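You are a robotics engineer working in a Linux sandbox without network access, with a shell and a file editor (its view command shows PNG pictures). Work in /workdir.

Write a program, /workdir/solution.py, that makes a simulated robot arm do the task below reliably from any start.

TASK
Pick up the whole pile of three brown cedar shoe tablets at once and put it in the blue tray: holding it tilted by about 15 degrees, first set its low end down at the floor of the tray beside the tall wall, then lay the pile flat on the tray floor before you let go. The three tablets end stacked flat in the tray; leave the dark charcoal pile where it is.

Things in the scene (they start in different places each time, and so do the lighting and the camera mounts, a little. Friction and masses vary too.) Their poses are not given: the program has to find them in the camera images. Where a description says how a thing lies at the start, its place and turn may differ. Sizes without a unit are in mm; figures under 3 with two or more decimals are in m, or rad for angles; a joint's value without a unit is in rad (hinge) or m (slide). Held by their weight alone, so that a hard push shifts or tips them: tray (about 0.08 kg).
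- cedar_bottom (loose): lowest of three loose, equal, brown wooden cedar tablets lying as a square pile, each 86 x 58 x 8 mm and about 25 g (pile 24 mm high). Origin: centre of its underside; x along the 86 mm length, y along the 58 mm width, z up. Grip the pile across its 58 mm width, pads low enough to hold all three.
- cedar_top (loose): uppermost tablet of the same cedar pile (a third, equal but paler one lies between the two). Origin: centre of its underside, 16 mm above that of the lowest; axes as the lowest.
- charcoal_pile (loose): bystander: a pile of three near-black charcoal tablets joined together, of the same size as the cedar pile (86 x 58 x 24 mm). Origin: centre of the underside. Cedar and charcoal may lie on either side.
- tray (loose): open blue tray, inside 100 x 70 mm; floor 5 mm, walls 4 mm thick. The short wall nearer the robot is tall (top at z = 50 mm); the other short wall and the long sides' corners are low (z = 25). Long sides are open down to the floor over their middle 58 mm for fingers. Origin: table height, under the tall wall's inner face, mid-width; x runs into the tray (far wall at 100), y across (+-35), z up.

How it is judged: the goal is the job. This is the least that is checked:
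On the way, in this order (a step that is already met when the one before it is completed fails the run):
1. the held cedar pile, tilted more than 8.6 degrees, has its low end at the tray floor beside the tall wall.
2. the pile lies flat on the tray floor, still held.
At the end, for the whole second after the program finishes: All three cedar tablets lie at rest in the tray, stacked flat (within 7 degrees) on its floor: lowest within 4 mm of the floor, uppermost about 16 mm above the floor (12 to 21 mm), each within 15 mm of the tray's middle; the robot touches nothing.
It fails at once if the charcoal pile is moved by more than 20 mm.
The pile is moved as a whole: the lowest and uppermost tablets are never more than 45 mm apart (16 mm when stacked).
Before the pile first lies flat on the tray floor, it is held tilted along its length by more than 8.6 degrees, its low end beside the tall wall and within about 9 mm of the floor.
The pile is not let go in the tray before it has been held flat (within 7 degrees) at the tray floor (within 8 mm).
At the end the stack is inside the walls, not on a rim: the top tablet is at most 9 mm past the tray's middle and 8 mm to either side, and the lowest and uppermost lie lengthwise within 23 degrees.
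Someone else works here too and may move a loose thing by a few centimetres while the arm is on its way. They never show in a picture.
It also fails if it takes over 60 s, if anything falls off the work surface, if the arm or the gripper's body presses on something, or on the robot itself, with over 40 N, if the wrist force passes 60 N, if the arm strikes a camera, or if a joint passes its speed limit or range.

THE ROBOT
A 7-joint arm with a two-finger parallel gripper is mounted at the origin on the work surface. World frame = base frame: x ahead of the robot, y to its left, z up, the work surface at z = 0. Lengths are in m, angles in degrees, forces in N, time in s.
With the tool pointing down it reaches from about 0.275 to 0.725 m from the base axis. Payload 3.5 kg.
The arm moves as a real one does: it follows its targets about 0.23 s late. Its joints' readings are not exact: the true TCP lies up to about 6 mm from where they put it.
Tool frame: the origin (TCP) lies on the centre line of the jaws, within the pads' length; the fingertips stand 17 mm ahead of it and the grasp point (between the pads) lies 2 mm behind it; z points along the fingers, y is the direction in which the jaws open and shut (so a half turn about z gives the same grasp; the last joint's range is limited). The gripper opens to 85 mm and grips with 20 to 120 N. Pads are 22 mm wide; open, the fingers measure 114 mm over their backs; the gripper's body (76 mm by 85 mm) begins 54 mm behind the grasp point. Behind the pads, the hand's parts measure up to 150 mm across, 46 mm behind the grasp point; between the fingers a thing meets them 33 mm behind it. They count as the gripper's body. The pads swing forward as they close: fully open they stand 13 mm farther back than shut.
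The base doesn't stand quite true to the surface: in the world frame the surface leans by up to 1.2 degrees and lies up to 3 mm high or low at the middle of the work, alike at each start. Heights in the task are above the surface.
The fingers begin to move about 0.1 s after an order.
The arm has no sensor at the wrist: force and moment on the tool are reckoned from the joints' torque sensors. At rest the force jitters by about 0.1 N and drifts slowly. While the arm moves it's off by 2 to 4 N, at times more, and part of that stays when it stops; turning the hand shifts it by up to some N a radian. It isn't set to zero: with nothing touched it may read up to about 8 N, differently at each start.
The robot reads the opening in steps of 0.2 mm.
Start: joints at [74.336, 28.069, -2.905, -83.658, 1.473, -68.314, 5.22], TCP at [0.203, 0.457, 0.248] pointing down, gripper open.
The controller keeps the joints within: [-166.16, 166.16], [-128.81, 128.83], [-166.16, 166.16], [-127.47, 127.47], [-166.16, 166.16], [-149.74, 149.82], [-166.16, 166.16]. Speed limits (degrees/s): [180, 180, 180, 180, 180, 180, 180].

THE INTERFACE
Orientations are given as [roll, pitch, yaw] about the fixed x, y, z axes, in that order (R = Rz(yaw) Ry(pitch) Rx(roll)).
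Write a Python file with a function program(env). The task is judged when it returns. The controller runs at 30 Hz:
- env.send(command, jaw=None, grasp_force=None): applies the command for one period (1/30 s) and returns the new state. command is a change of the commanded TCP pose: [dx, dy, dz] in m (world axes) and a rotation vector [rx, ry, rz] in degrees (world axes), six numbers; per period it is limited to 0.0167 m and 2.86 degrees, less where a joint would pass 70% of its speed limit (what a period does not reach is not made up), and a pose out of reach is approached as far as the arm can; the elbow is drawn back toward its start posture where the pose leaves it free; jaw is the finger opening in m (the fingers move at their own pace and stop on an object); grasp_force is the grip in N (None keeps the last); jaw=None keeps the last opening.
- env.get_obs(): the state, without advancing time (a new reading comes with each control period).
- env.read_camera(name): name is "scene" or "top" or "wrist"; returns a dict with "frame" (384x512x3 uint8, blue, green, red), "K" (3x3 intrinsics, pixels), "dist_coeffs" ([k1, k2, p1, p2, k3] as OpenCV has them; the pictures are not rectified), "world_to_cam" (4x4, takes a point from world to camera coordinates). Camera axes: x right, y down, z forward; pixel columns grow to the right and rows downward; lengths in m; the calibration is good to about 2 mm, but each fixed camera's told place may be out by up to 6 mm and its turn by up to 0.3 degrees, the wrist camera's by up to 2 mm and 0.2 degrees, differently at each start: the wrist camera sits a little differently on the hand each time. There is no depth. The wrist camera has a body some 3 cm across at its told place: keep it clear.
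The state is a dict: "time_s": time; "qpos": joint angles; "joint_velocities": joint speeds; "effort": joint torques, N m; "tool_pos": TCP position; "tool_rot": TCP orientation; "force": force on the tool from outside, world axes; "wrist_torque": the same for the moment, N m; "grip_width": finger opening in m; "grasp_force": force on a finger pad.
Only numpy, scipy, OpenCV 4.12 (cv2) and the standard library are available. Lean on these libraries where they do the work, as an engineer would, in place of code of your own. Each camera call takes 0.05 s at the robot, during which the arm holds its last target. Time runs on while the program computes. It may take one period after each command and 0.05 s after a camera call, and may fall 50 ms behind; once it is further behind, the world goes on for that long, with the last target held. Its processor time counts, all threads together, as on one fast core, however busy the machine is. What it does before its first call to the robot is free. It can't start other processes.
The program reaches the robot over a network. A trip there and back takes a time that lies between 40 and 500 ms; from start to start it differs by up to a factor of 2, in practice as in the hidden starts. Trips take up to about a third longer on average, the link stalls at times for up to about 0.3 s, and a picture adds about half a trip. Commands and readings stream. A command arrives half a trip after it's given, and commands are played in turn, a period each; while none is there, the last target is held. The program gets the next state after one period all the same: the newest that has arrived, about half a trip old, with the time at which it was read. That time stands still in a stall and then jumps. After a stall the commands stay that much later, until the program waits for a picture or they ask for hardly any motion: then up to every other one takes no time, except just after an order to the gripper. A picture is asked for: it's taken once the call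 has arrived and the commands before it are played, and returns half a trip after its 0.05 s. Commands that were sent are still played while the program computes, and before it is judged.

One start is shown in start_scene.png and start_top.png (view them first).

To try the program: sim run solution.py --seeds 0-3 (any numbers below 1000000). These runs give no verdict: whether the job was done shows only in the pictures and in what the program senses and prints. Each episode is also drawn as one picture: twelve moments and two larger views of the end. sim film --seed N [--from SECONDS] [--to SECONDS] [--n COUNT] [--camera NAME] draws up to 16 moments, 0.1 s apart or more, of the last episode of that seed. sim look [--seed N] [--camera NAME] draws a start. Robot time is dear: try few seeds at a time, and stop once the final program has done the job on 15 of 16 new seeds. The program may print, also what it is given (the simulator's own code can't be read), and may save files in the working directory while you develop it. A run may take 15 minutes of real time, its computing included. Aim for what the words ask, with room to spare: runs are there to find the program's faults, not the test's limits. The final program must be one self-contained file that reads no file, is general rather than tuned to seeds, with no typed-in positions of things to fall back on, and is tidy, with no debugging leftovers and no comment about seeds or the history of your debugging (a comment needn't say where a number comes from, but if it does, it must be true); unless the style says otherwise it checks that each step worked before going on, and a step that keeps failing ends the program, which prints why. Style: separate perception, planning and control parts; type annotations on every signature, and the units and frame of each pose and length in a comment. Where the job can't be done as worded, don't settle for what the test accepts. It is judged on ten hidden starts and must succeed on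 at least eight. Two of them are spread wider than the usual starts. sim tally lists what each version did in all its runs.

View /workdir/start_scene.png

View /workdir/start_top.png

```bash
cd /workdir; ls -la; sim --help; sim run --help; sim look --help; sim film --help; python3 -V; nproc
```

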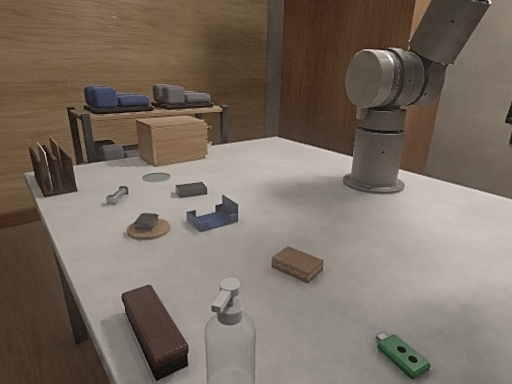

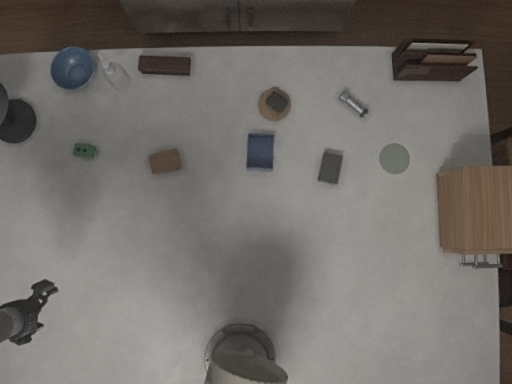

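```text
total 488
drwxr-xr-x  3 agent agent   4096 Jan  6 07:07 .
drwxr-xr-x 23 root  root    4096 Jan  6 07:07 ..
drwxr-xr-x  2 agent agent   4096 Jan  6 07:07 pics
-rw-r--r--  1 agent agent 261195 Jan  1  1970 start_scene.png
-rw-r--r--  1 agent agent 223863 Jan  1  1970 start_top.png
usage: sim [-h] {run,look,film,tally} ...

positional arguments:
  {run,look,film,tally}

options:
  -h, --help            show this help message and exit
usage: sim run [-h] [--seeds SEEDS] [--film] program

positional arguments:
  program

options:
  -h, --help     show this help message and exit
  --seeds SEEDS
  --film
usage: sim look [-h] [--seed SEED] [--camera CAMERA]

options:
  -h, --help       show this help message and exit
  --seed SEED
  --camera CAMERA
usage: sim film [-h] [--seed SEED] [--from START] [--to STOP] [--n N]
                [--camera CAMERA]

options:
  -h, --help       show this help message and exit
  --seed SEED
  --from START
  --to STOP
  --n N
  --camera CAMERA
Python 3.13.15
4
```

```bash
cd /workdir; for s in 1 2 3 4 5 6; do sim look --seed $s --camera top; done; sim look --seed 1 --camera wrist; sim look --seed 1; ls pics; python3 -c "import cv2, scipy, numpy; print(cv2.__version__, scipy.__version__, numpy.__version__)"
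```

```text
picture: /workdir/pics/look_1.png
picture: /workdir/pics/look_2.png
picture: /workdir/pics/look_3.png
picture: /workdir/pics/look_4.png
picture: /workdir/pics/look_5.png
picture: /workdir/pics/look_6.png
picture: /workdir/pics/look_7.png
picture: /workdir/pics/look_8.png
look_1.png
look_2.png
look_3.png
look_4.png
look_5.png
look_6.png
look_7.png
look_8.png
4.12.0 1.16.1 2.3.5
```

```bash
cd /workdir; python3 -c "
import cv2,numpy as np
im=[cv2.imread(f'pics/look_{i}.png') for i in range(1,9)]
print([i.shape for i in im])
im=[cv2.resize(i,(512,384)) for i in im]+[im[0]*0]
cv2.imwrite('m.png',np.vstack([np.hstack(im[i:i+3]) for i in (0,3,6)]))"
```

View /workdir/m.png

```text
[(384, 512, 3), (384, 512, 3), (384, 512, 3), (384, 512, 3), (384, 512, 3), (384, 512, 3), (384, 512, 3), (384, 512, 3)]
```

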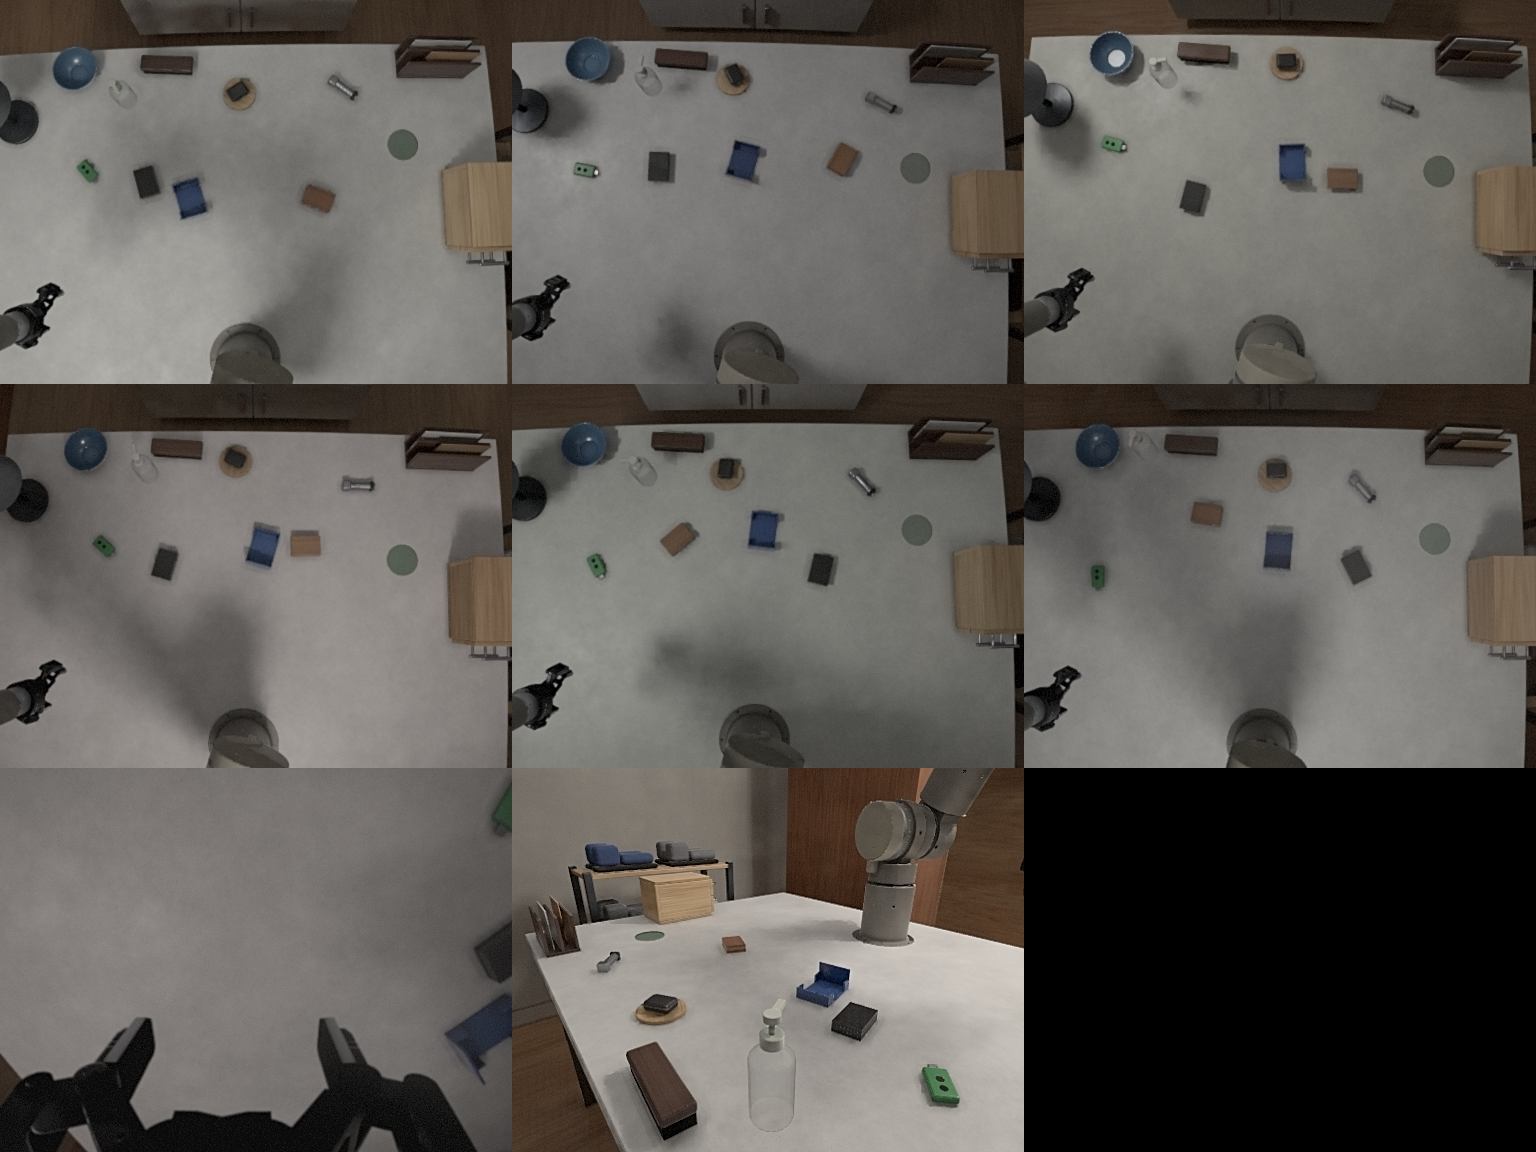

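```bash
cd /workdir; mkdir -p d; cat > probe1.py <<'E'
import numpy as np, pickle, cv2
from scipy.spatial.transform import Rotation as Ro
np.set_printoptions(precision=4,suppress=True,linewidth=160)
def program(env):
    log=[];shots=[]
    def send(c,**k):
        s=env.send(list(c),**k); log.append((np.array(c),s)); return s
    def hold(n,**k):
        for _ in range(n): s=send(np.zeros(6),**k)
        return s
    def shot(n):
        c=env.read_camera(n); s=env.get_obs(); shots.append((n,c,s))
        T=np.linalg.inv(c['world_to_cam'])
        if n=='wrist':
            M=np.eye(4);M[:3,:3]=Ro.from_euler('xyz',s['tool_rot'],degrees=True).as_matrix();M[:3,3]=s['tool_pos']
            print('cam in tool',s['time_s']);print(np.linalg.inv(M)@T)
        return c
    s=env.get_obs(); print(s)
    for n in('top','scene','wrist'):
        c=shot(n);print(n,c['K'],c['dist_coeffs'],np.linalg.inv(c['world_to_cam']),c.keys())
    cur=[np.array(s['tool_pos']),Ro.from_euler('xyz',s['tool_rot'],degrees=True)]
    def move(p,yaw,T):
        R=Ro.from_euler('xyz',[180,0,yaw],degrees=True)
        dp=np.array(p)-cur[0];dr=(R*cur[1].inv()).as_rotvec(degrees=True);n=int(T*30)
        u=np.linspace(0,1,n+1);u=u*u*(3-2*u)
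        for d in np.diff(u): send(np.r_[dp*d,dr*d])
        s=hold(25);cur[:]=[np.array(p),R];print('at',p,yaw,s['time_s'],s['tool_pos'],s['tool_rot'],s['qpos'],s['force'])
    y0=s['tool_rot'][2]
    move([.45,.2,.2],y0-45,2.5);shot('wrist')
    move([.45,0,.2],y0-69,2);shot('wrist');shot('top')
    move([.35,0,.04],y0-69,2);shot('wrist')
    for w in(.07,.058,.03,0):
        hold(30,jaw=w);shot('wrist')
    for w in (0,.058):
        s=hold(30,jaw=w);f0=s['force'][2]
        for i in range(300):
            s=send([0,0,-.0002,0,0,0]);cur[0][2]-=.0002
            if s['force'][2]-f0>8:break
        print('touch',w,cur[0],s['tool_pos'],s['force']);s=hold(20);print(s['tool_pos'],s['force']);shot('wrist')
        move([.35,0,.03],y0-69,.7)
    pickle.dump((log,shots),open('d/p1.pkl','wb'))
E
sim run probe1.py --seeds 1
```

```text
seed 1: ran (30.58 s)
  peaks (forces smoothed over 0.04 s; joint_speed as a share of its limit): {'wrist_N': 59.23, 'joint_speed': 0.14}
  printed:
    {'time_s': 0.0, 'qpos': array([ 74.3513,  28.0719,  -2.7955, -84.0315,   1.5321, -68.3128,   5.2196]), 'joint_velocities': array([-0.0053, -0.0343,  0.2374,  0.0889,  0.1167,  0.1665,  0.0608]), 'effort': array([ -0.1917, -75.3303,  -6.6241,  25.0694,  -2.0988,   1.0169,  -0.2446]), 'tool_pos': array([0.2011, 0.4546, 0.246 ]), 'tool_rot': array([-179.9305,    0.3898,   66.0899]), 'force': array([ 0.0858, -4.5608, -1.5487]), 'wrist_torque': array([-0.2154,  0.0697, -0.247 ]), 'grasp_force': 0.0, 'grip_width': 0.085324}
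    top [[406.1168   0.     250.6543]
     [  0.     406.1168 186.9359]
     [  0.       0.       1.    ]] [-0.0983  0.      0.      0.      0.    ] [[-0.0201 -0.9968  0.077   0.4037]
     [-0.9998  0.0202 -0.0006 -0.0181]
     [-0.001  -0.077  -0.997   1.2016]
     [ 0.      0.      0.      1.    ]] dict_keys(['frame', 'K', 'dist_coeffs', 'world_to_cam'])
    scene [[336.6615   0.     260.7242]
     [  0.     336.6615 191.2097]
     [  0.       0.       1.    ]] [-0.0189  0.      0.      0.      0.    ] [[-0.769   0.219  -0.6006  1.0021]
     [ 0.6389  0.2957 -0.7102  0.6025]
     [ 0.0221 -0.9298 -0.3673  0.3436]
     [ 0.      0.      0.      1.    ]] dict_keys(['frame', 'K', 'dist_coeffs', 'world_to_cam'])
    cam in tool 0.4667
    [[ 0.0009 -0.9446 -0.3281  0.0843]
     [ 1.      0.0011 -0.0003  0.009 ]
     [ 0.0007 -0.3281  0.9446 -0.125 ]
     [ 0.      0.      0.      1.    ]]
    wrist [[290.5954   0.     255.8743]
     [  0.     290.5954 190.2069]
     [  0.       0.       1.    ]] [-0.0673  0.      0.      0.      0.    ] [[ 0.9145 -0.3806 -0.1369  0.2441]
     [-0.4045 -0.8621 -0.3052  0.5287]
     [-0.0019  0.3345 -0.9424  0.3705]
     [ 0.      0.      0.      1.    ]] dict_keys(['frame', 'K', 'dist_coeffs', 'world_to_cam'])
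    at [0.45, 0.2, 0.2] 21.089940981349756 3.8 [0.4521 0.2024 0.2023] [179.9338  -0.3553  21.0239] [ 37.4301  32.9143 -10.5296 -86.2143   6.3831 -61.1194   4.4792] [-3.7125 -2.9102 -2.5356]
    cam in tool 4.0167
    [[ 0.0009 -0.9446 -0.3282  0.0843]
     [ 1.      0.0011 -0.0003  0.009 ]
     [ 0.0007 -0.3282  0.9446 -0.125 ]
     [ 0.      0.      0.      1.    ]]
    at [0.45, 0, 0.2] -2.9100590186502444 6.8583 [0.4521 0.0023 0.2023] [179.9393  -0.3879  -2.9857] [ 16.5094  28.7432 -13.0138 -93.9089   7.2168 -57.8001   4.2205] [-6.7539 -2.0802 -1.7764]
    cam in tool 7.0417
    [[ 0.0009 -0.9446 -0.3281  0.0843]
     [ 1.      0.0011 -0.0003  0.009 ]
     [ 0.0007 -0.3281  0.9446 -0.125 ]
     [ 0.      0.      0.      1.    ]]
    at [0.35, 0, 0.04] -2.9100590186502444 10.025 [0.3518 0.0021 0.0421] [179.9427  -0.3639  -3.0209] [  17.2707   37.2165  -10.5948 -119.6029   15.4814  -24.0868   -2.3324] [-5.9497 -3.822  -0.8175]
    cam in tool 10.2083
    [[ 0.0008 -0.9447 -0.328   0.0845]
     [ 1.      0.001  -0.0005  0.009 ]
     [ 0.0008 -0.328   0.9447 -0.1251]
     [ 0.      0.      0.      1.    ]]
    cam in tool 11.3917
    [[ 0.0009 -0.9446 -0.3281  0.0843]
     [ 1.      0.001  -0.0003  0.009 ]
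     [ 0.0006 -0.3281  0.9446 -0.125 ]
     [ 0.      0.      0.      1.    ]]
    cam in tool 12.5583
    [[ 0.0009 -0.9446 -0.3281  0.0843]
     [ 1.      0.001  -0.0003  0.009 ]
     [ 0.0006 -0.3281  0.9446 -0.125 ]
     [ 0.      0.      0.      1.    ]]
    cam in tool 13.7417
    [[ 0.0009 -0.9446 -0.3281  0.0843]
     [ 1.      0.001  -0.0003  0.009 ]
     [ 0.0006 -0.3281  0.9446 -0.125 ]
     [ 0.      0.      0.      1.    ]]
    cam in tool 14.925
    [[ 0.0009 -0.9446 -0.3281  0.0843]
     [ 1.      0.001  -0.0003  0.009 ]
     [ 0.0006 -0.3281  0.9446 -0.125 ]
     [ 0.      0.      0.      1.    ]]
    touch 0 [0.35   0.     0.0148] [0.3522 0.0022 0.0191] [-7.2079 -4.5007  8.999 ]
    [0.3522 0.0022 0.0188] [-12.6124  -0.1     55.3134]
    cam in tool 20.9833
    [[ 0.0008 -0.9446 -0.3282  0.0843]
     [ 1.      0.001  -0.0003  0.009 ]
     [ 0.0006 -0.3282  0.9446 -0.125 ]
     [ 0.      0.      0.      1.    ]]
    at [0.35, 0, 0.03] -2.9100590186502444 22.5083 [0.3521 0.0022 0.0322] [179.9327  -0.3809  -2.9928] [  17.9176   39.3641  -11.7219 -118.7435   18.6896  -23.2251   -5.4249] [-5.9702 -4.2002 -2.3244]
    touch 0.058 [0.35   0.     0.0102] [0.3522 0.0022 0.0144] [-6.0472 -3.2785  8.8088]
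    [0.3522 0.0022 0.0142] [-11.6357   1.8423  52.0064]
    cam in tool 27.6583
    [[ 0.0009 -0.9446 -0.3281  0.0843]
     [ 1.      0.001  -0.0003  0.009 ]
     [ 0.0006 -0.3281  0.9446 -0.125 ]
     [ 0.      0.      0.      1.    ]]
    at [0.35, 0, 0.03] -2.9100590186502444 29.1917 [0.3521 0.0022 0.0322] [179.9324  -0.3798  -2.9936] [  18.0472   39.4615  -11.9268 -118.6222   19.0025  -23.3118   -5.7238] [-4.8912 -4.2052 -3.5481]
seed 1 drawn, picture: /workdir/pics/film_1_1.png
1 run
```

```bash
cd /workdir; python3 -c "
import cv2,numpy as np,pickle
np.set_printoptions(precision=4,suppress=True,linewidth=160)
log,sh=pickle.load(open('d/p1.pkl','rb'))
im=[c['frame'] for n,c,s in sh[3:]]
print([(n,s['grip_width']) for n,c,s in sh])
im+= [im[0]*0]*(12-len(im))
cv2.imwrite('m.png',np.vstack([np.hstack(im[i:i+3]) for i in (0,3,6,9)]))
import matplotlib; matplotlib.use('Agg'); import matplotlib.pyplot as P
t=np.array([s['time_s'] for c,s in log]);p=np.array([s['tool_pos'] for c,s in log]);f=np.array([s['force'] for c,s in log]);cm=np.cumsum([c for c,s in log],0)
_,a=P.subplots(4,figsize=(16,12));a[0].plot(t,p-cm[:,:3]-p[0]);a[1].plot(t,f);a[1].set_ylim(-12,12);a[2].plot(t,[s['grip_width'] for c,s in log]);a[3].plot(t,t-np.arange(len(t))/30);P.savefig('g.png')
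"
```

View /workdir/m.png

```text
[('top', 0.085324), ('scene', 0.085324), ('wrist', 0.085324), ('wrist', 0.085324), ('wrist', 0.085324), ('top', 0.085324), ('wrist', 0.085324), ('wrist', 0.070052), ('wrist', 0.057934), ('wrist', 0.030046), ('wrist', 0.0), ('wrist', 0.0), ('wrist', 0.0581)]
Traceback (most recent call last):
  File "<string>", line 9, in <module>
    import matplotlib; matplotlib.use('Agg'); import matplotlib.pyplot as P
    ^^^^^^^^^^^^^^^^^
ModuleNotFoundError: No module named 'matplotlib'
```

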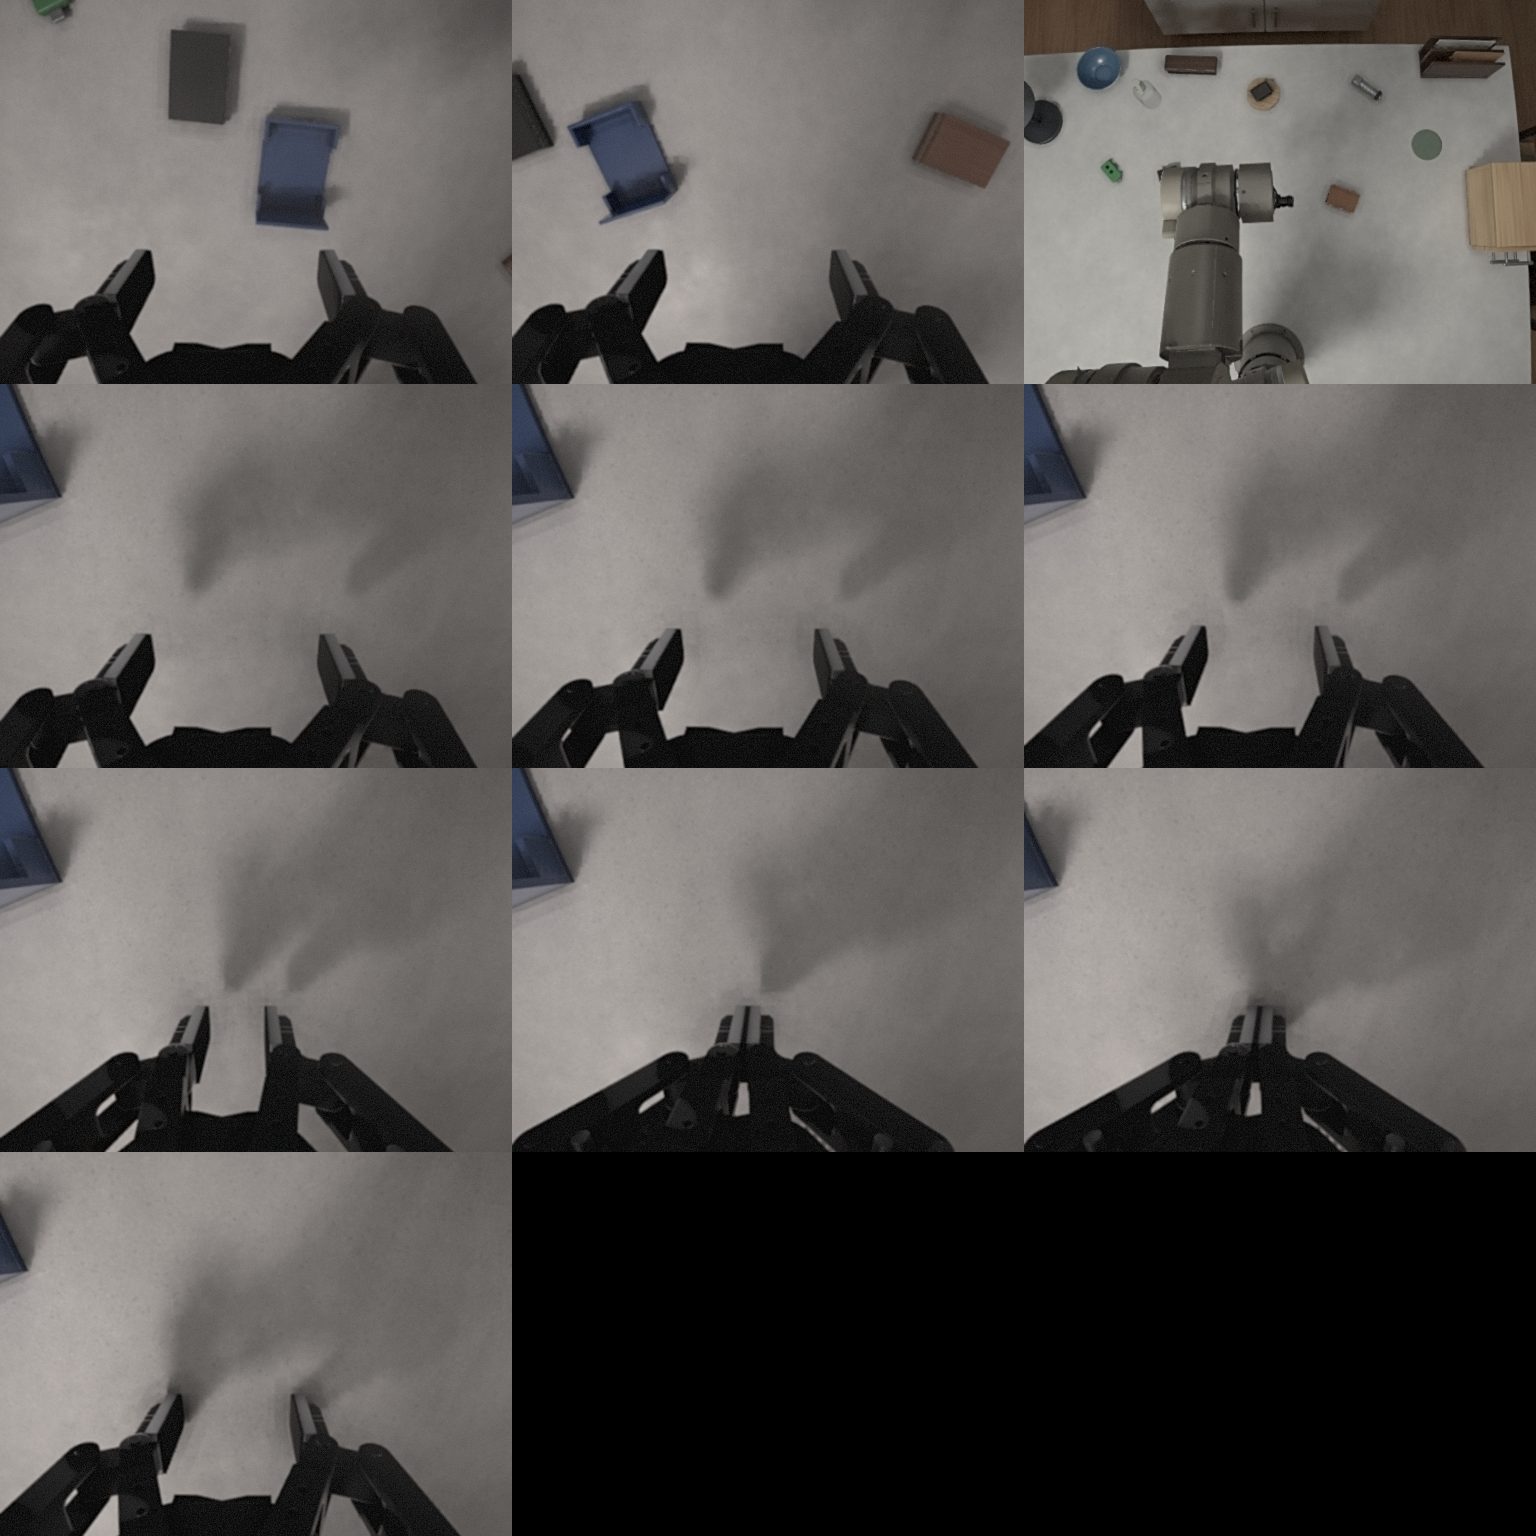

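```bash
cd /workdir; python3 -c "
import cv2,numpy as np,pickle
np.set_printoptions(precision=2,suppress=True,linewidth=160)
log,sh=pickle.load(open('d/p1.pkl','rb'))
cm=np.cumsum([c for c,s in log],0)+np.array([.203,.457,.248,0,0,0])
for i,(c,s) in enumerate(log):
    if i%6==0 and (i<270 or 420<i) or 505<i<550: print(i,round(s['time_s'],3),cm[i,:3]*1e3,(s['tool_pos']-cm[i,:3])*1e3,s['force'],s['wrist_torque'],round(s['grip_width']*1e3,1),round(s['grasp_force'],1))
im=[cv2.resize(sh[3][1]['frame'][90:250,220:380],None,fx=5,fy=5,interpolation=cv2.INTER_CUBIC),cv2.resize(sh[4][1]['frame'][70:230,350:510],None,fx=5,fy=5,interpolation=cv2.INTER_CUBIC)]
cv2.imwrite('m.png',cv2.convertScaleAbs(np.hstack(im),alpha=1.6))
"
```

View /workdir/m.png

```text
0 0.508 [203.13 456.87 247.98] [-1.99 -2.3  -1.93] [ 0.05 -4.19 -1.36] [-0.2   0.08 -0.23] 85.3 0.0
6 0.708 [209.1  450.76 246.87] [-7.95  3.8  -0.81] [-0.01 -4.34 -1.55] [-0.21  0.08 -0.24] 85.3 0.0
12 0.9 [222.84 436.71 244.33] [-17.82  16.88   2.77] [-0.59 -2.65 -0.95] [-0.12  0.07 -0.12] 85.3 0.0
18 1.1 [242.82 416.27 240.64] [-26.82  27.15   5.1 ] [-0.06 -4.01 -1.55] [-0.19  0.1  -0.23] 85.3 0.0
24 1.308 [267.52 391.   236.07] [-34.19  35.3    6.71] [-0.93 -2.15 -0.04] [-0.06  0.06 -0.09] 85.3 0.0
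30 1.467 [295.4  362.48 230.91] [-44.73  46.33   8.74] [-1.01 -3.77 -1.76] [-0.2   0.15 -0.2 ] 85.3 0.0
36 1.708 [324.94 332.27 225.45] [-44.72  46.42   8.98] [-1.22 -4.38 -1.53] [-0.2   0.15 -0.24] 85.3 0.0
42 1.908 [354.61 301.92 219.96] [-48.46  51.08  10.79] [-1.28 -5.03 -0.64] [-0.17  0.1  -0.31] 85.3 0.0
48 2.1 [382.87 273.01 214.73] [-48.85  51.46  10.76] [-2.15 -4.06 -2.62] [-0.22  0.26 -0.23] 85.3 0.0
54 2.308 [408.2  247.09 210.05] [-45.13  45.01   8.78] [-3.52 -4.04 -2.  ] [-0.19  0.23 -0.19] 85.3 0.0
60 2.508 [429.08 225.74 206.19] [-38.78  38.55   7.62] [-4.32 -3.48 -2.4 ] [-0.15  0.31 -0.17] 85.3 0.0
66 2.708 [443.97 210.51 203.43] [-29.96  29.2    5.83] [-3.67 -3.17 -1.59] [-0.12  0.23 -0.17] 85.3 0.0
72 2.908 [451.33 202.98 202.07] [-17.75  16.32   3.93] [-4.67 -4.43 -1.69] [-0.17  0.26 -0.28] 85.3 0.0
78 3.108 [451.86 202.44 201.97] [-5.64  6.    1.31] [-4.27 -3.96 -1.66] [-0.14  0.22 -0.28] 85.3 0.0
84 3.308 [451.86 202.44 201.97] [-1.05  1.26  0.38] [-4.15 -4.03 -1.38] [-0.13  0.23 -0.29] 85.3 0.0
90 3.5 [451.86 202.44 201.97] [ 0.21  0.7  -0.32] [-4.29 -3.59 -1.53] [-0.12  0.23 -0.27] 85.3 0.0
96 3.7 [451.86 202.44 201.97] [0.15 0.08 0.23] [-3.77 -3.48 -2.29] [-0.1   0.29 -0.25] 85.3 0.0
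102 4.117 [451.86 200.99 201.97] [0.27 1.27 0.32] [-3.95 -2.82 -2.52] [-0.09  0.31 -0.21] 85.3 0.0
108 4.317 [451.86 190.29 201.97] [ 0.31 11.52  0.26] [-4.09 -2.5  -2.4 ] [-0.09  0.3  -0.19] 85.3 0.0
114 4.525 [451.86 171.19 201.97] [ 0.21 24.34  0.18] [-3.95 -3.79 -3.18] [-0.12  0.38 -0.31] 85.3 0.0
120 4.717 [451.86 146.09 201.97] [ 0.63 35.12  0.35] [-4.06 -2.94 -2.  ] [-0.09  0.29 -0.25] 85.3 0.0
126 4.925 [451.86 117.39 201.97] [ 0.61 40.94  0.42] [-4.53 -4.3  -1.85] [-0.11  0.27 -0.39] 85.3 0.0
132 5.125 [451.86  87.49 201.97] [ 0.67 44.09  0.43] [-3.51 -2.7  -0.28] [-0.08  0.12 -0.25] 85.3 0.0
138 5.317 [451.86  58.79 201.97] [ 0.7  44.9   0.41] [-4.36 -2.47 -0.68] [-0.06  0.18 -0.24] 85.3 0.0
144 5.525 [451.86  33.69 201.97] [ 0.69 39.62  0.38] [-4.66 -3.08 -1.24] [-0.07  0.23 -0.32] 85.3 0.0
150 5.725 [451.86  14.59 201.97] [ 0.63 31.92  0.33] [-5.41 -3.47 -1.04] [-0.1   0.23 -0.39] 85.3 0.0
156 5.925 [451.86   3.89 201.97] [ 0.54 20.58  0.3 ] [-6.54 -2.02 -1.49] [-0.03  0.29 -0.31] 85.3 0.0
162 6.117 [451.86   2.44 201.97] [0.38 7.52 0.3 ] [-5.86 -3.36 -2.02] [-0.05  0.31 -0.42] 85.3 0.0
168 6.317 [451.86   2.44 201.97] [0.1  1.06 0.39] [-7.52 -2.4  -2.  ] [-0.02  0.35 -0.38] 85.3 0.0
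174 6.517 [451.86   2.44 201.97] [0.26 0.33 0.31] [-7.24 -2.61 -1.88] [-0.02  0.34 -0.4 ] 85.3 0.0
180 6.717 [451.86   2.44 201.97] [ 0.28 -0.01  0.3 ] [-6.93 -2.28 -1.84] [-0.02  0.33 -0.36] 85.3 0.0
186 7.267 [451.53   2.44 201.45] [ 0.63 -0.23  0.83] [-6.67 -2.33 -1.71] [-0.02  0.32 -0.37] 85.3 0.0
192 7.458 [447.     2.44 194.2 ] [ 5.15 -0.23  7.92] [-6.95 -2.4  -1.59] [-0.03  0.31 -0.37] 85.3 0.0
198 7.667 [438.06   2.44 179.91] [11.74 -0.32 18.22] [-4.99 -3.48 -0.79] [-0.06  0.21 -0.41] 85.3 0.0
204 7.867 [425.93   2.44 160.49] [17.45 -1.35 27.67] [-4.33 -4.26 -0.49] [-0.09  0.15 -0.44] 85.3 0.0
210 8.058 [411.8    2.44 137.88] [21.73  0.36 33.85] [-5.27 -3.65 -0.06] [-0.1   0.16 -0.43] 85.3 0.0
216 8.267 [396.86   2.44 113.99] [23.4   0.7  36.02] [-6.49 -3.97 -0.83] [-0.09  0.22 -0.48] 85.3 0.0
222 8.458 [382.33   2.44  90.73] [24.27  0.57 37.19] [-5.91 -3.69 -0.87] [-0.08  0.22 -0.46] 85.3 0.0
228 8.667 [369.4    2.44  70.04] [21.97 -0.42 33.67] [-5.64 -4.44 -0.53] [-0.12  0.19 -0.5 ] 85.3 0.0
234 8.858 [359.26   2.44  53.83] [19.05 -0.1  28.75] [-5.71 -3.94  0.73] [-0.15  0.08 -0.45] 85.3 0.0
240 9.067 [353.13   2.44  44.01] [13.14  0.58 19.21] [-4.45 -4.46 -1.05] [-0.1   0.2  -0.48] 85.3 0.0
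246 9.258 [351.86   2.44  41.97] [5.96 0.36 8.36] [-5.45 -3.48 -0.7 ] [-0.09  0.19 -0.42] 85.3 0.0
252 9.467 [351.86   2.44  41.97] [ 1.59 -0.07  1.91] [-5.05 -3.97 -1.09] [-0.09  0.22 -0.45] 85.3 0.0
258 9.667 [351.86   2.44  41.97] [0.96 0.08 0.66] [-4.88 -3.73 -0.33] [-0.1   0.15 -0.43] 85.3 0.0
264 9.867 [351.86   2.44  41.97] [0.43 0.06 0.18] [-5.62 -3.91 -0.5 ] [-0.09  0.19 -0.46] 85.3 0.0
426 16.167 [351.86   2.44  40.57] [ 0.28 -0.2   1.64] [-5.32 -4.26 -0.81] [-0.1   0.22 -0.49] 0.0 0.0
432 16.367 [351.86   2.44  39.37] [-0.17 -0.24  2.15] [-5.7  -4.41 -0.7 ] [-0.1   0.21 -0.49] 0.0 0.0
438 16.567 [351.86   2.44  38.17] [ 0.45 -0.44  2.4 ] [-6.09 -4.29 -0.63] [-0.11  0.21 -0.5 ] 0.0 0.0
444 16.758 [351.86   2.44  36.97] [ 0.87 -0.12  2.34] [-6.43 -4.26 -0.11] [-0.12  0.18 -0.51] 0.0 0.0
450 16.958 [351.86   2.44  35.77] [ 1.21 -0.1   2.35] [-6.75 -4.18 -0.23] [-0.11  0.2  -0.51] 0.0 0.0
456 17.167 [351.86   2.44  34.57] [ 0.52 -0.2   2.16] [-6.54 -3.83  0.31] [-0.12  0.14 -0.47] 0.0 0.0
462 17.367 [351.86   2.44  33.37] [ 0.42 -0.2   2.13] [-5.92 -3.77 -0.32] [-0.1   0.18 -0.46] 0.0 0.0
468 17.558 [351.86   2.44  32.17] [ 0.35 -0.21  2.17] [-6.31 -3.75 -0.11] [-0.1   0.17 -0.47] 0.0 0.0
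474 17.758 [351.86   2.44  30.97] [ 0.32 -0.21  2.16] [-6.2  -3.13 -0.42] [-0.09  0.2  -0.41] 0.0 0.0
480 17.958 [351.86   2.44  29.77] [ 0.32 -0.21  2.16] [-6.3  -2.93 -0.23] [-0.08  0.18 -0.41] 0.0 0.0
486 18.158 [351.86   2.44  28.57] [ 0.31 -0.21  2.16] [-6.19 -3.56  0.17] [-0.09  0.16 -0.44] 0.0 0.0
492 18.358 [351.86   2.44  27.37] [ 0.31 -0.21  2.16] [-6.22 -4.04  0.42] [-0.12  0.12 -0.5 ] 0.0 0.0
498 18.567 [351.86   2.44  26.17] [ 0.31 -0.21  2.11] [-6.55 -4.25  0.17] [-0.13  0.17 -0.51] 0.0 0.0
504 18.758 [351.86   2.44  24.97] [ 0.31 -0.21  2.16] [-5.82 -4.67 -0.2 ] [-0.11  0.18 -0.52] 0.0 0.0
506 18.833 [351.86   2.44  24.57] [ 0.31 -0.21  2.11] [-5.96 -4.55 -0.1 ] [-0.13  0.15 -0.52] 0.0 0.0
507 18.858 [351.86   2.44  24.37] [ 0.31 -0.2   2.16] [-5.78 -4.72 -0.03] [-0.14  0.16 -0.53] 0.0 0.0
508 18.892 [351.86   2.44  24.17] [ 0.31 -0.21  2.16] [-5.96 -4.81 -0.09] [-0.14  0.16 -0.53] 0.0 0.0
509 18.933 [351.86   2.44  23.97] [ 0.31 -0.21  2.11] [-5.86 -5.12  0.14] [-0.16  0.14 -0.56] 0.0 0.0
510 18.967 [351.86   2.44  23.77] [ 0.31 -0.21  2.11] [-5.66 -5.25 -0.04] [-0.14  0.15 -0.58] 0.0 0.0
511 18.992 [351.86   2.44  23.57] [ 0.31 -0.21  2.16] [-5.59 -5.31  0.14] [-0.16  0.14 -0.58] 0.0 0.0
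512 19.033 [351.86   2.44  23.37] [ 0.31 -0.21  2.11] [-5.86 -5.44 -0.12] [-0.15  0.17 -0.58] 0.0 0.0
513 19.058 [351.86   2.44  23.17] [ 0.31 -0.21  2.16] [-5.69 -5.45 -0.25] [-0.14  0.16 -0.59] 0.0 0.0
514 19.092 [351.86   2.44  22.97] [ 0.31 -0.21  2.16] [-5.58 -5.64 -0.21] [-0.15  0.17 -0.6 ] 0.0 0.0
515 19.125 [351.86   2.44  22.77] [ 0.31 -0.21  2.16] [-5.79 -5.55 -0.24] [-0.15  0.17 -0.59] 0.0 0.0
516 19.158 [351.86   2.44  22.57] [ 0.31 -0.21  2.16] [-5.88 -5.47 -0.08] [-0.15  0.17 -0.6 ] 0.0 0.0
517 19.2 [351.86   2.44  22.37] [ 0.31 -0.21  2.11] [-5.74 -5.43  0.16] [-0.16  0.14 -0.59] 0.0 0.0
518 19.233 [351.86   2.44  22.17] [ 0.31 -0.21  2.11] [-5.63 -5.6   0.01] [-0.15  0.15 -0.59] 0.0 0.0
519 19.267 [351.86   2.44  21.97] [ 0.31 -0.21  2.11] [-5.63 -5.51 -0.07] [-0.15  0.16 -0.58] 0.0 0.0
520 19.292 [351.86   2.44  21.77] [ 0.31 -0.21  2.16] [-5.22 -5.39 -0.27] [-0.14  0.15 -0.56] 0.0 0.0
521 19.333 [351.86   2.44  21.57] [ 0.31 -0.21  2.11] [-5.26 -5.41 -0.2 ] [-0.16  0.16 -0.56] 0.0 0.0
522 19.367 [351.86   2.44  21.37] [ 0.31 -0.21  2.11] [-4.92 -5.26 -0.36] [-0.13  0.16 -0.54] 0.0 0.0
523 19.4 [351.86   2.44  21.17] [ 0.31 -0.21  2.11] [-4.84 -5.52 -0.45] [-0.14  0.16 -0.56] 0.0 0.0
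524 19.425 [351.86   2.44  20.97] [ 0.31 -0.21  2.16] [-5.04 -5.46 -0.42] [-0.14  0.17 -0.57] 0.0 0.0
525 19.458 [351.86   2.44  20.77] [ 0.31 -0.21  2.16] [-4.98 -5.68 -0.34] [-0.15  0.17 -0.6 ] 0.0 0.0
526 19.5 [351.86   2.44  20.57] [ 0.31 -0.21  2.11] [-5.23 -5.74 -0.16] [-0.15  0.15 -0.59] 0.0 0.0
527 19.533 [351.86   2.44  20.37] [ 0.31 -0.21  2.11] [-5.13 -5.85 -0.62] [-0.15  0.2  -0.6 ] 0.0 0.0
528 19.567 [351.86   2.44  20.17] [ 0.31 -0.21  2.11] [-5.15 -5.75 -0.44] [-0.14  0.18 -0.6 ] 0.0 0.0
529 19.6 [351.86   2.44  19.97] [ 0.31 -0.21  2.11] [-5.24 -5.69 -0.36] [-0.14  0.17 -0.58] 0.0 0.0
530 19.625 [351.86   2.44  19.77] [ 0.31 -0.21  2.16] [-5.36 -5.68 -0.43] [-0.14  0.17 -0.59] 0.0 0.0
531 19.667 [351.86   2.44  19.57] [ 0.31 -0.21  2.11] [-5.57 -5.43 -0.42] [-0.13  0.17 -0.56] 0.0 0.0
532 19.7 [351.86   2.44  19.37] [ 0.31 -0.21  2.11] [-5.92 -5.75 -0.25] [-0.16  0.18 -0.6 ] 0.0 0.0
533 19.725 [351.86   2.44  19.17] [ 0.31 -0.21  2.16] [-5.87 -5.5  -0.63] [-0.13  0.19 -0.6 ] 0.0 0.0
534 19.758 [351.86   2.44  18.97] [ 0.31 -0.21  2.16] [-5.91 -5.65 -0.67] [-0.14  0.22 -0.61] 0.0 0.0
535 19.8 [351.86   2.44  18.77] [ 0.31 -0.21  2.11] [-5.78 -5.87 -0.6 ] [-0.15  0.21 -0.62] 0.0 0.0
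536 19.833 [351.86   2.44  18.57] [ 0.31 -0.21  2.11] [-5.9  -5.93 -0.74] [-0.14  0.2  -0.61] 0.0 0.0
537 19.858 [351.86   2.44  18.37] [ 0.31 -0.21  2.16] [-5.79 -6.1  -0.95] [-0.14  0.23 -0.64] 0.0 0.0
538 19.892 [351.86   2.44  18.17] [ 0.31 -0.21  2.16] [-5.81 -5.99 -0.93] [-0.16  0.23 -0.64] 0.0 0.0
539 19.933 [351.86   2.44  17.97] [ 0.31 -0.21  2.11] [-5.78 -5.99 -0.7 ] [-0.14  0.22 -0.62] 0.0 0.0
540 19.967 [351.86   2.44  17.77] [ 0.31 -0.21  2.11] [-5.72 -5.85 -0.69] [-0.14  0.21 -0.64] 0.0 0.0
541 19.992 [351.86   2.44  17.57] [ 0.31 -0.21  2.16] [-5.78 -6.   -0.74] [-0.15  0.21 -0.64] 0.0 0.0
542 20.033 [351.86   2.44  17.37] [ 0.31 -0.21  2.11] [-5.85 -5.98 -0.69] [-0.15  0.21 -0.63] 0.0 0.0
543 20.058 [351.86   2.44  17.17] [ 0.31 -0.21  2.16] [-6.16 -5.89 -0.92] [-0.15  0.23 -0.63] 0.0 0.0
544 20.1 [351.86   2.44  16.97] [ 0.31 -0.22  2.13] [-6.23 -5.39  3.96] [-0.04  0.31 -0.64] 0.0 2.7
545 20.133 [351.86   2.44  16.77] [ 0.32 -0.24  2.28] [-7.21 -4.5   9.  ] [ 0.15  0.59 -0.63] 0.0 5.0
546 20.167 [351.86   2.44  16.77] [ 0.32 -0.24  2.24] [-7.7  -3.97 14.29] [ 0.25  0.69 -0.61] 0.0 7.7
547 20.2 [351.86   2.44  16.77] [ 0.32 -0.25  2.21] [-8.47 -2.95 20.85] [ 0.46  0.88 -0.64] 0.0 10.9
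548 20.233 [351.86   2.44  16.77] [ 0.32 -0.26  2.19] [-9.04 -2.36 24.34] [ 0.6   1.   -0.64] 0.0 12.7
549 20.258 [351.86   2.44  16.77] [ 0.33 -0.26  2.16] [-9.78 -2.06 29.18] [ 0.68  1.18 -0.63] 0.0 15.1
552 20.367 [351.86   2.44  16.77] [ 0.33 -0.28  2.1 ] [-11.57  -0.06  43.04] [ 1.11  1.61 -0.62] 0.0 22.1
558 20.558 [351.86   2.44  16.77] [ 0.33 -0.29  2.07] [-12.64   0.47  51.85] [ 1.26  1.86 -0.6 ] 0.0 26.5
564 20.758 [351.86   2.44  16.77] [ 0.32 -0.29  2.05] [-12.69   0.04  54.97] [ 1.16  1.88 -0.63] 0.0 27.9
570 21.142 [351.86   2.44  18.95] [ 0.32 -0.28 -0.13] [-12.53  -0.78  57.47] [ 1.    1.83 -0.64] 0.0 29.2
576 21.35 [351.86   2.44  24.92] [ 0.31 -0.29 -6.08] [-10.93  -0.21  52.55] [ 1.14  1.48 -0.65] 0.0 26.8
582 21.55 [351.86   2.44  30.53] [ -2.04   0.04 -10.16] [-4.8  -4.55 -1.65] [-0.09  0.27 -0.49] 0.0 0.0
588 21.75 [351.86   2.44  31.97] [-0.57 -0.31 -4.66] [-5.73 -4.27 -2.23] [-0.04  0.34 -0.49] 0.0 0.0
594 21.95 [351.86   2.44  31.97] [ 0.12 -0.12 -0.74] [-6.1  -4.25 -2.29] [-0.06  0.34 -0.51] 0.0 0.0
600 22.142 [351.86   2.44  31.97] [ 0.11 -0.16 -0.05] [-5.93 -4.11 -2.62] [-0.04  0.37 -0.5 ] 0.0 0.0
606 22.35 [351.86   2.44  31.97] [ 0.2  -0.21  0.17] [-5.87 -4.24 -2.33] [-0.05  0.34 -0.48] 0.0 0.0
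612 22.542 [351.86   2.44  31.97] [ 0.26 -0.21  0.25] [-5.95 -4.13 -2.27] [-0.06  0.36 -0.49] 0.0 0.0
618 22.742 [351.86   2.44  31.97] [ 0.28 -0.21  0.27] [-5.98 -4.19 -2.32] [-0.06  0.34 -0.5 ] 4.6 0.0
624 22.95 [351.86   2.44  31.97] [ 0.29 -0.21  0.28] [-5.91 -4.02 -2.05] [-0.06  0.32 -0.48] 35.7 0.0
630 23.142 [351.86   2.44  31.97] [ 0.3  -0.21  0.29] [-5.99 -4.07 -2.14] [-0.07  0.34 -0.5 ] 57.9 0.0
636 23.35 [351.86   2.44  31.97] [ 0.29 -0.21  0.29] [-5.98 -4.15 -2.16] [-0.06  0.33 -0.49] 57.9 0.0
642 23.55 [351.86   2.44  31.77] [ 0.29 -0.21  0.49] [-5.91 -4.09 -2.11] [-0.06  0.32 -0.49] 57.9 0.0
648 23.742 [351.86   2.44  30.57] [ 0.3  -0.21  1.69] [-5.96 -4.12 -2.22] [-0.05  0.34 -0.49] 57.9 0.0
654 23.95 [351.86   2.44  29.37] [ 0.51 -0.25  2.88] [-5.93 -3.86 -2.28] [-0.04  0.33 -0.47] 57.9 0.0
660 24.142 [351.86   2.44  28.17] [ 1.15 -0.36  2.98] [-6.54 -4.01 -1.76] [-0.07  0.3  -0.5 ] 57.9 0.0
666 24.342 [351.86   2.44  26.97] [ 1.25 -0.16  2.5 ] [-6.56 -3.85 -0.74] [-0.1   0.23 -0.49] 57.9 0.0
672 24.542 [351.86   2.44  25.77] [ 0.81 -0.2   2.3 ] [-6.09 -3.63 -1.13] [-0.08  0.25 -0.45] 57.9 0.0
678 24.742 [351.86   2.44  24.57] [ 0.49 -0.22  2.21] [-5.77 -3.48 -0.67] [-0.08  0.21 -0.43] 57.9 0.0
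684 24.942 [351.86   2.44  23.37] [ 0.37 -0.22  2.18] [-5.44 -3.55 -0.65] [-0.08  0.18 -0.43] 57.9 0.0
690 25.15 [351.86   2.44  22.17] [ 0.33 -0.21  2.12] [-5.15 -3.58 -0.41] [-0.09  0.17 -0.42] 57.9 0.0
696 25.342 [351.86   2.44  20.97] [ 0.32 -0.21  2.16] [-5.18 -3.12 -0.16] [-0.09  0.14 -0.39] 57.9 0.0
702 25.542 [351.86   2.44  19.77] [ 0.31 -0.21  2.16] [-5.19 -3.32 -0.59] [-0.08  0.18 -0.39] 57.9 0.0
708 25.75 [351.86   2.44  18.57] [ 0.31 -0.21  2.11] [-4.52 -3.23 -0.47] [-0.09  0.16 -0.38] 57.9 0.0
714 25.942 [351.86   2.44  17.37] [ 0.3  -0.21  2.16] [-4.78 -2.88 -0.51] [-0.08  0.17 -0.35] 57.9 0.0
720 26.15 [351.86   2.44  16.17] [ 0.3  -0.21  2.11] [-5.28 -3.64 -0.9 ] [-0.08  0.2  -0.43] 57.9 0.0
726 26.342 [351.86   2.44  14.97] [ 0.3  -0.21  2.16] [-4.58 -3.42 -1.19] [-0.06  0.22 -0.39] 57.9 0.0
732 26.55 [351.86   2.44  13.77] [ 0.3  -0.21  2.11] [-4.86 -4.28 -1.33] [-0.08  0.24 -0.48] 57.9 0.0
738 26.75 [351.86   2.44  12.57] [ 0.3  -0.21  2.11] [-5.15 -4.45 -0.98] [-0.1   0.21 -0.49] 57.9 0.0
744 26.95 [351.86   2.44  12.17] [ 0.32 -0.26  2.09] [-8.62 -0.55 28.68] [ 0.57  1.12 -0.48] 58.1 14.8
750 27.142 [351.86   2.44  12.17] [ 0.33 -0.29  2.01] [-11.19   1.89  46.8 ] [ 1.03  1.7  -0.48] 58.1 23.8
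756 27.35 [351.86   2.44  12.17] [ 0.32 -0.29  1.99] [-11.68   2.    51.11] [ 1.04  1.83 -0.49] 58.1 25.9
762 27.725 [351.86   2.44  12.68] [ 0.32 -0.29  1.47] [-11.62   1.61  53.27] [ 0.91  1.79 -0.48] 58.1 27.1
768 27.925 [351.86   2.44  18.61] [ 0.32 -0.29 -4.46] [-11.55   1.49  53.52] [ 0.89  1.79 -0.47] 58.1 27.2
774 28.117 [351.86   2.44  26.84] [ -0.27  -0.06 -12.2 ] [-4.37 -4.09 -1.64] [-0.05  0.22 -0.49] 57.9 0.0
780 28.325 [351.86   2.44  31.84] [-1.43 -0.44 -9.87] [-4.27 -4.76 -3.13] [-0.05  0.36 -0.49] 57.9 0.0
786 28.525 [351.86   2.44  31.97] [ 0.1  -0.13 -2.56] [-5.54 -4.8  -2.45] [-0.07  0.35 -0.53] 57.9 0.0
792 28.725 [351.86   2.44  31.97] [ 0.13 -0.12 -0.34] [-5.45 -4.59 -3.33] [-0.05  0.4  -0.5 ] 57.9 0.0
798 28.925 [351.86   2.44  31.97] [ 0.14 -0.21  0.06] [-5.22 -4.49 -3.56] [-0.02  0.41 -0.5 ] 57.9 0.0
804 29.117 [351.86   2.44  31.97] [ 0.22 -0.22  0.21] [-4.93 -4.16 -3.55] [-0.02  0.43 -0.46] 57.9 0.0
```

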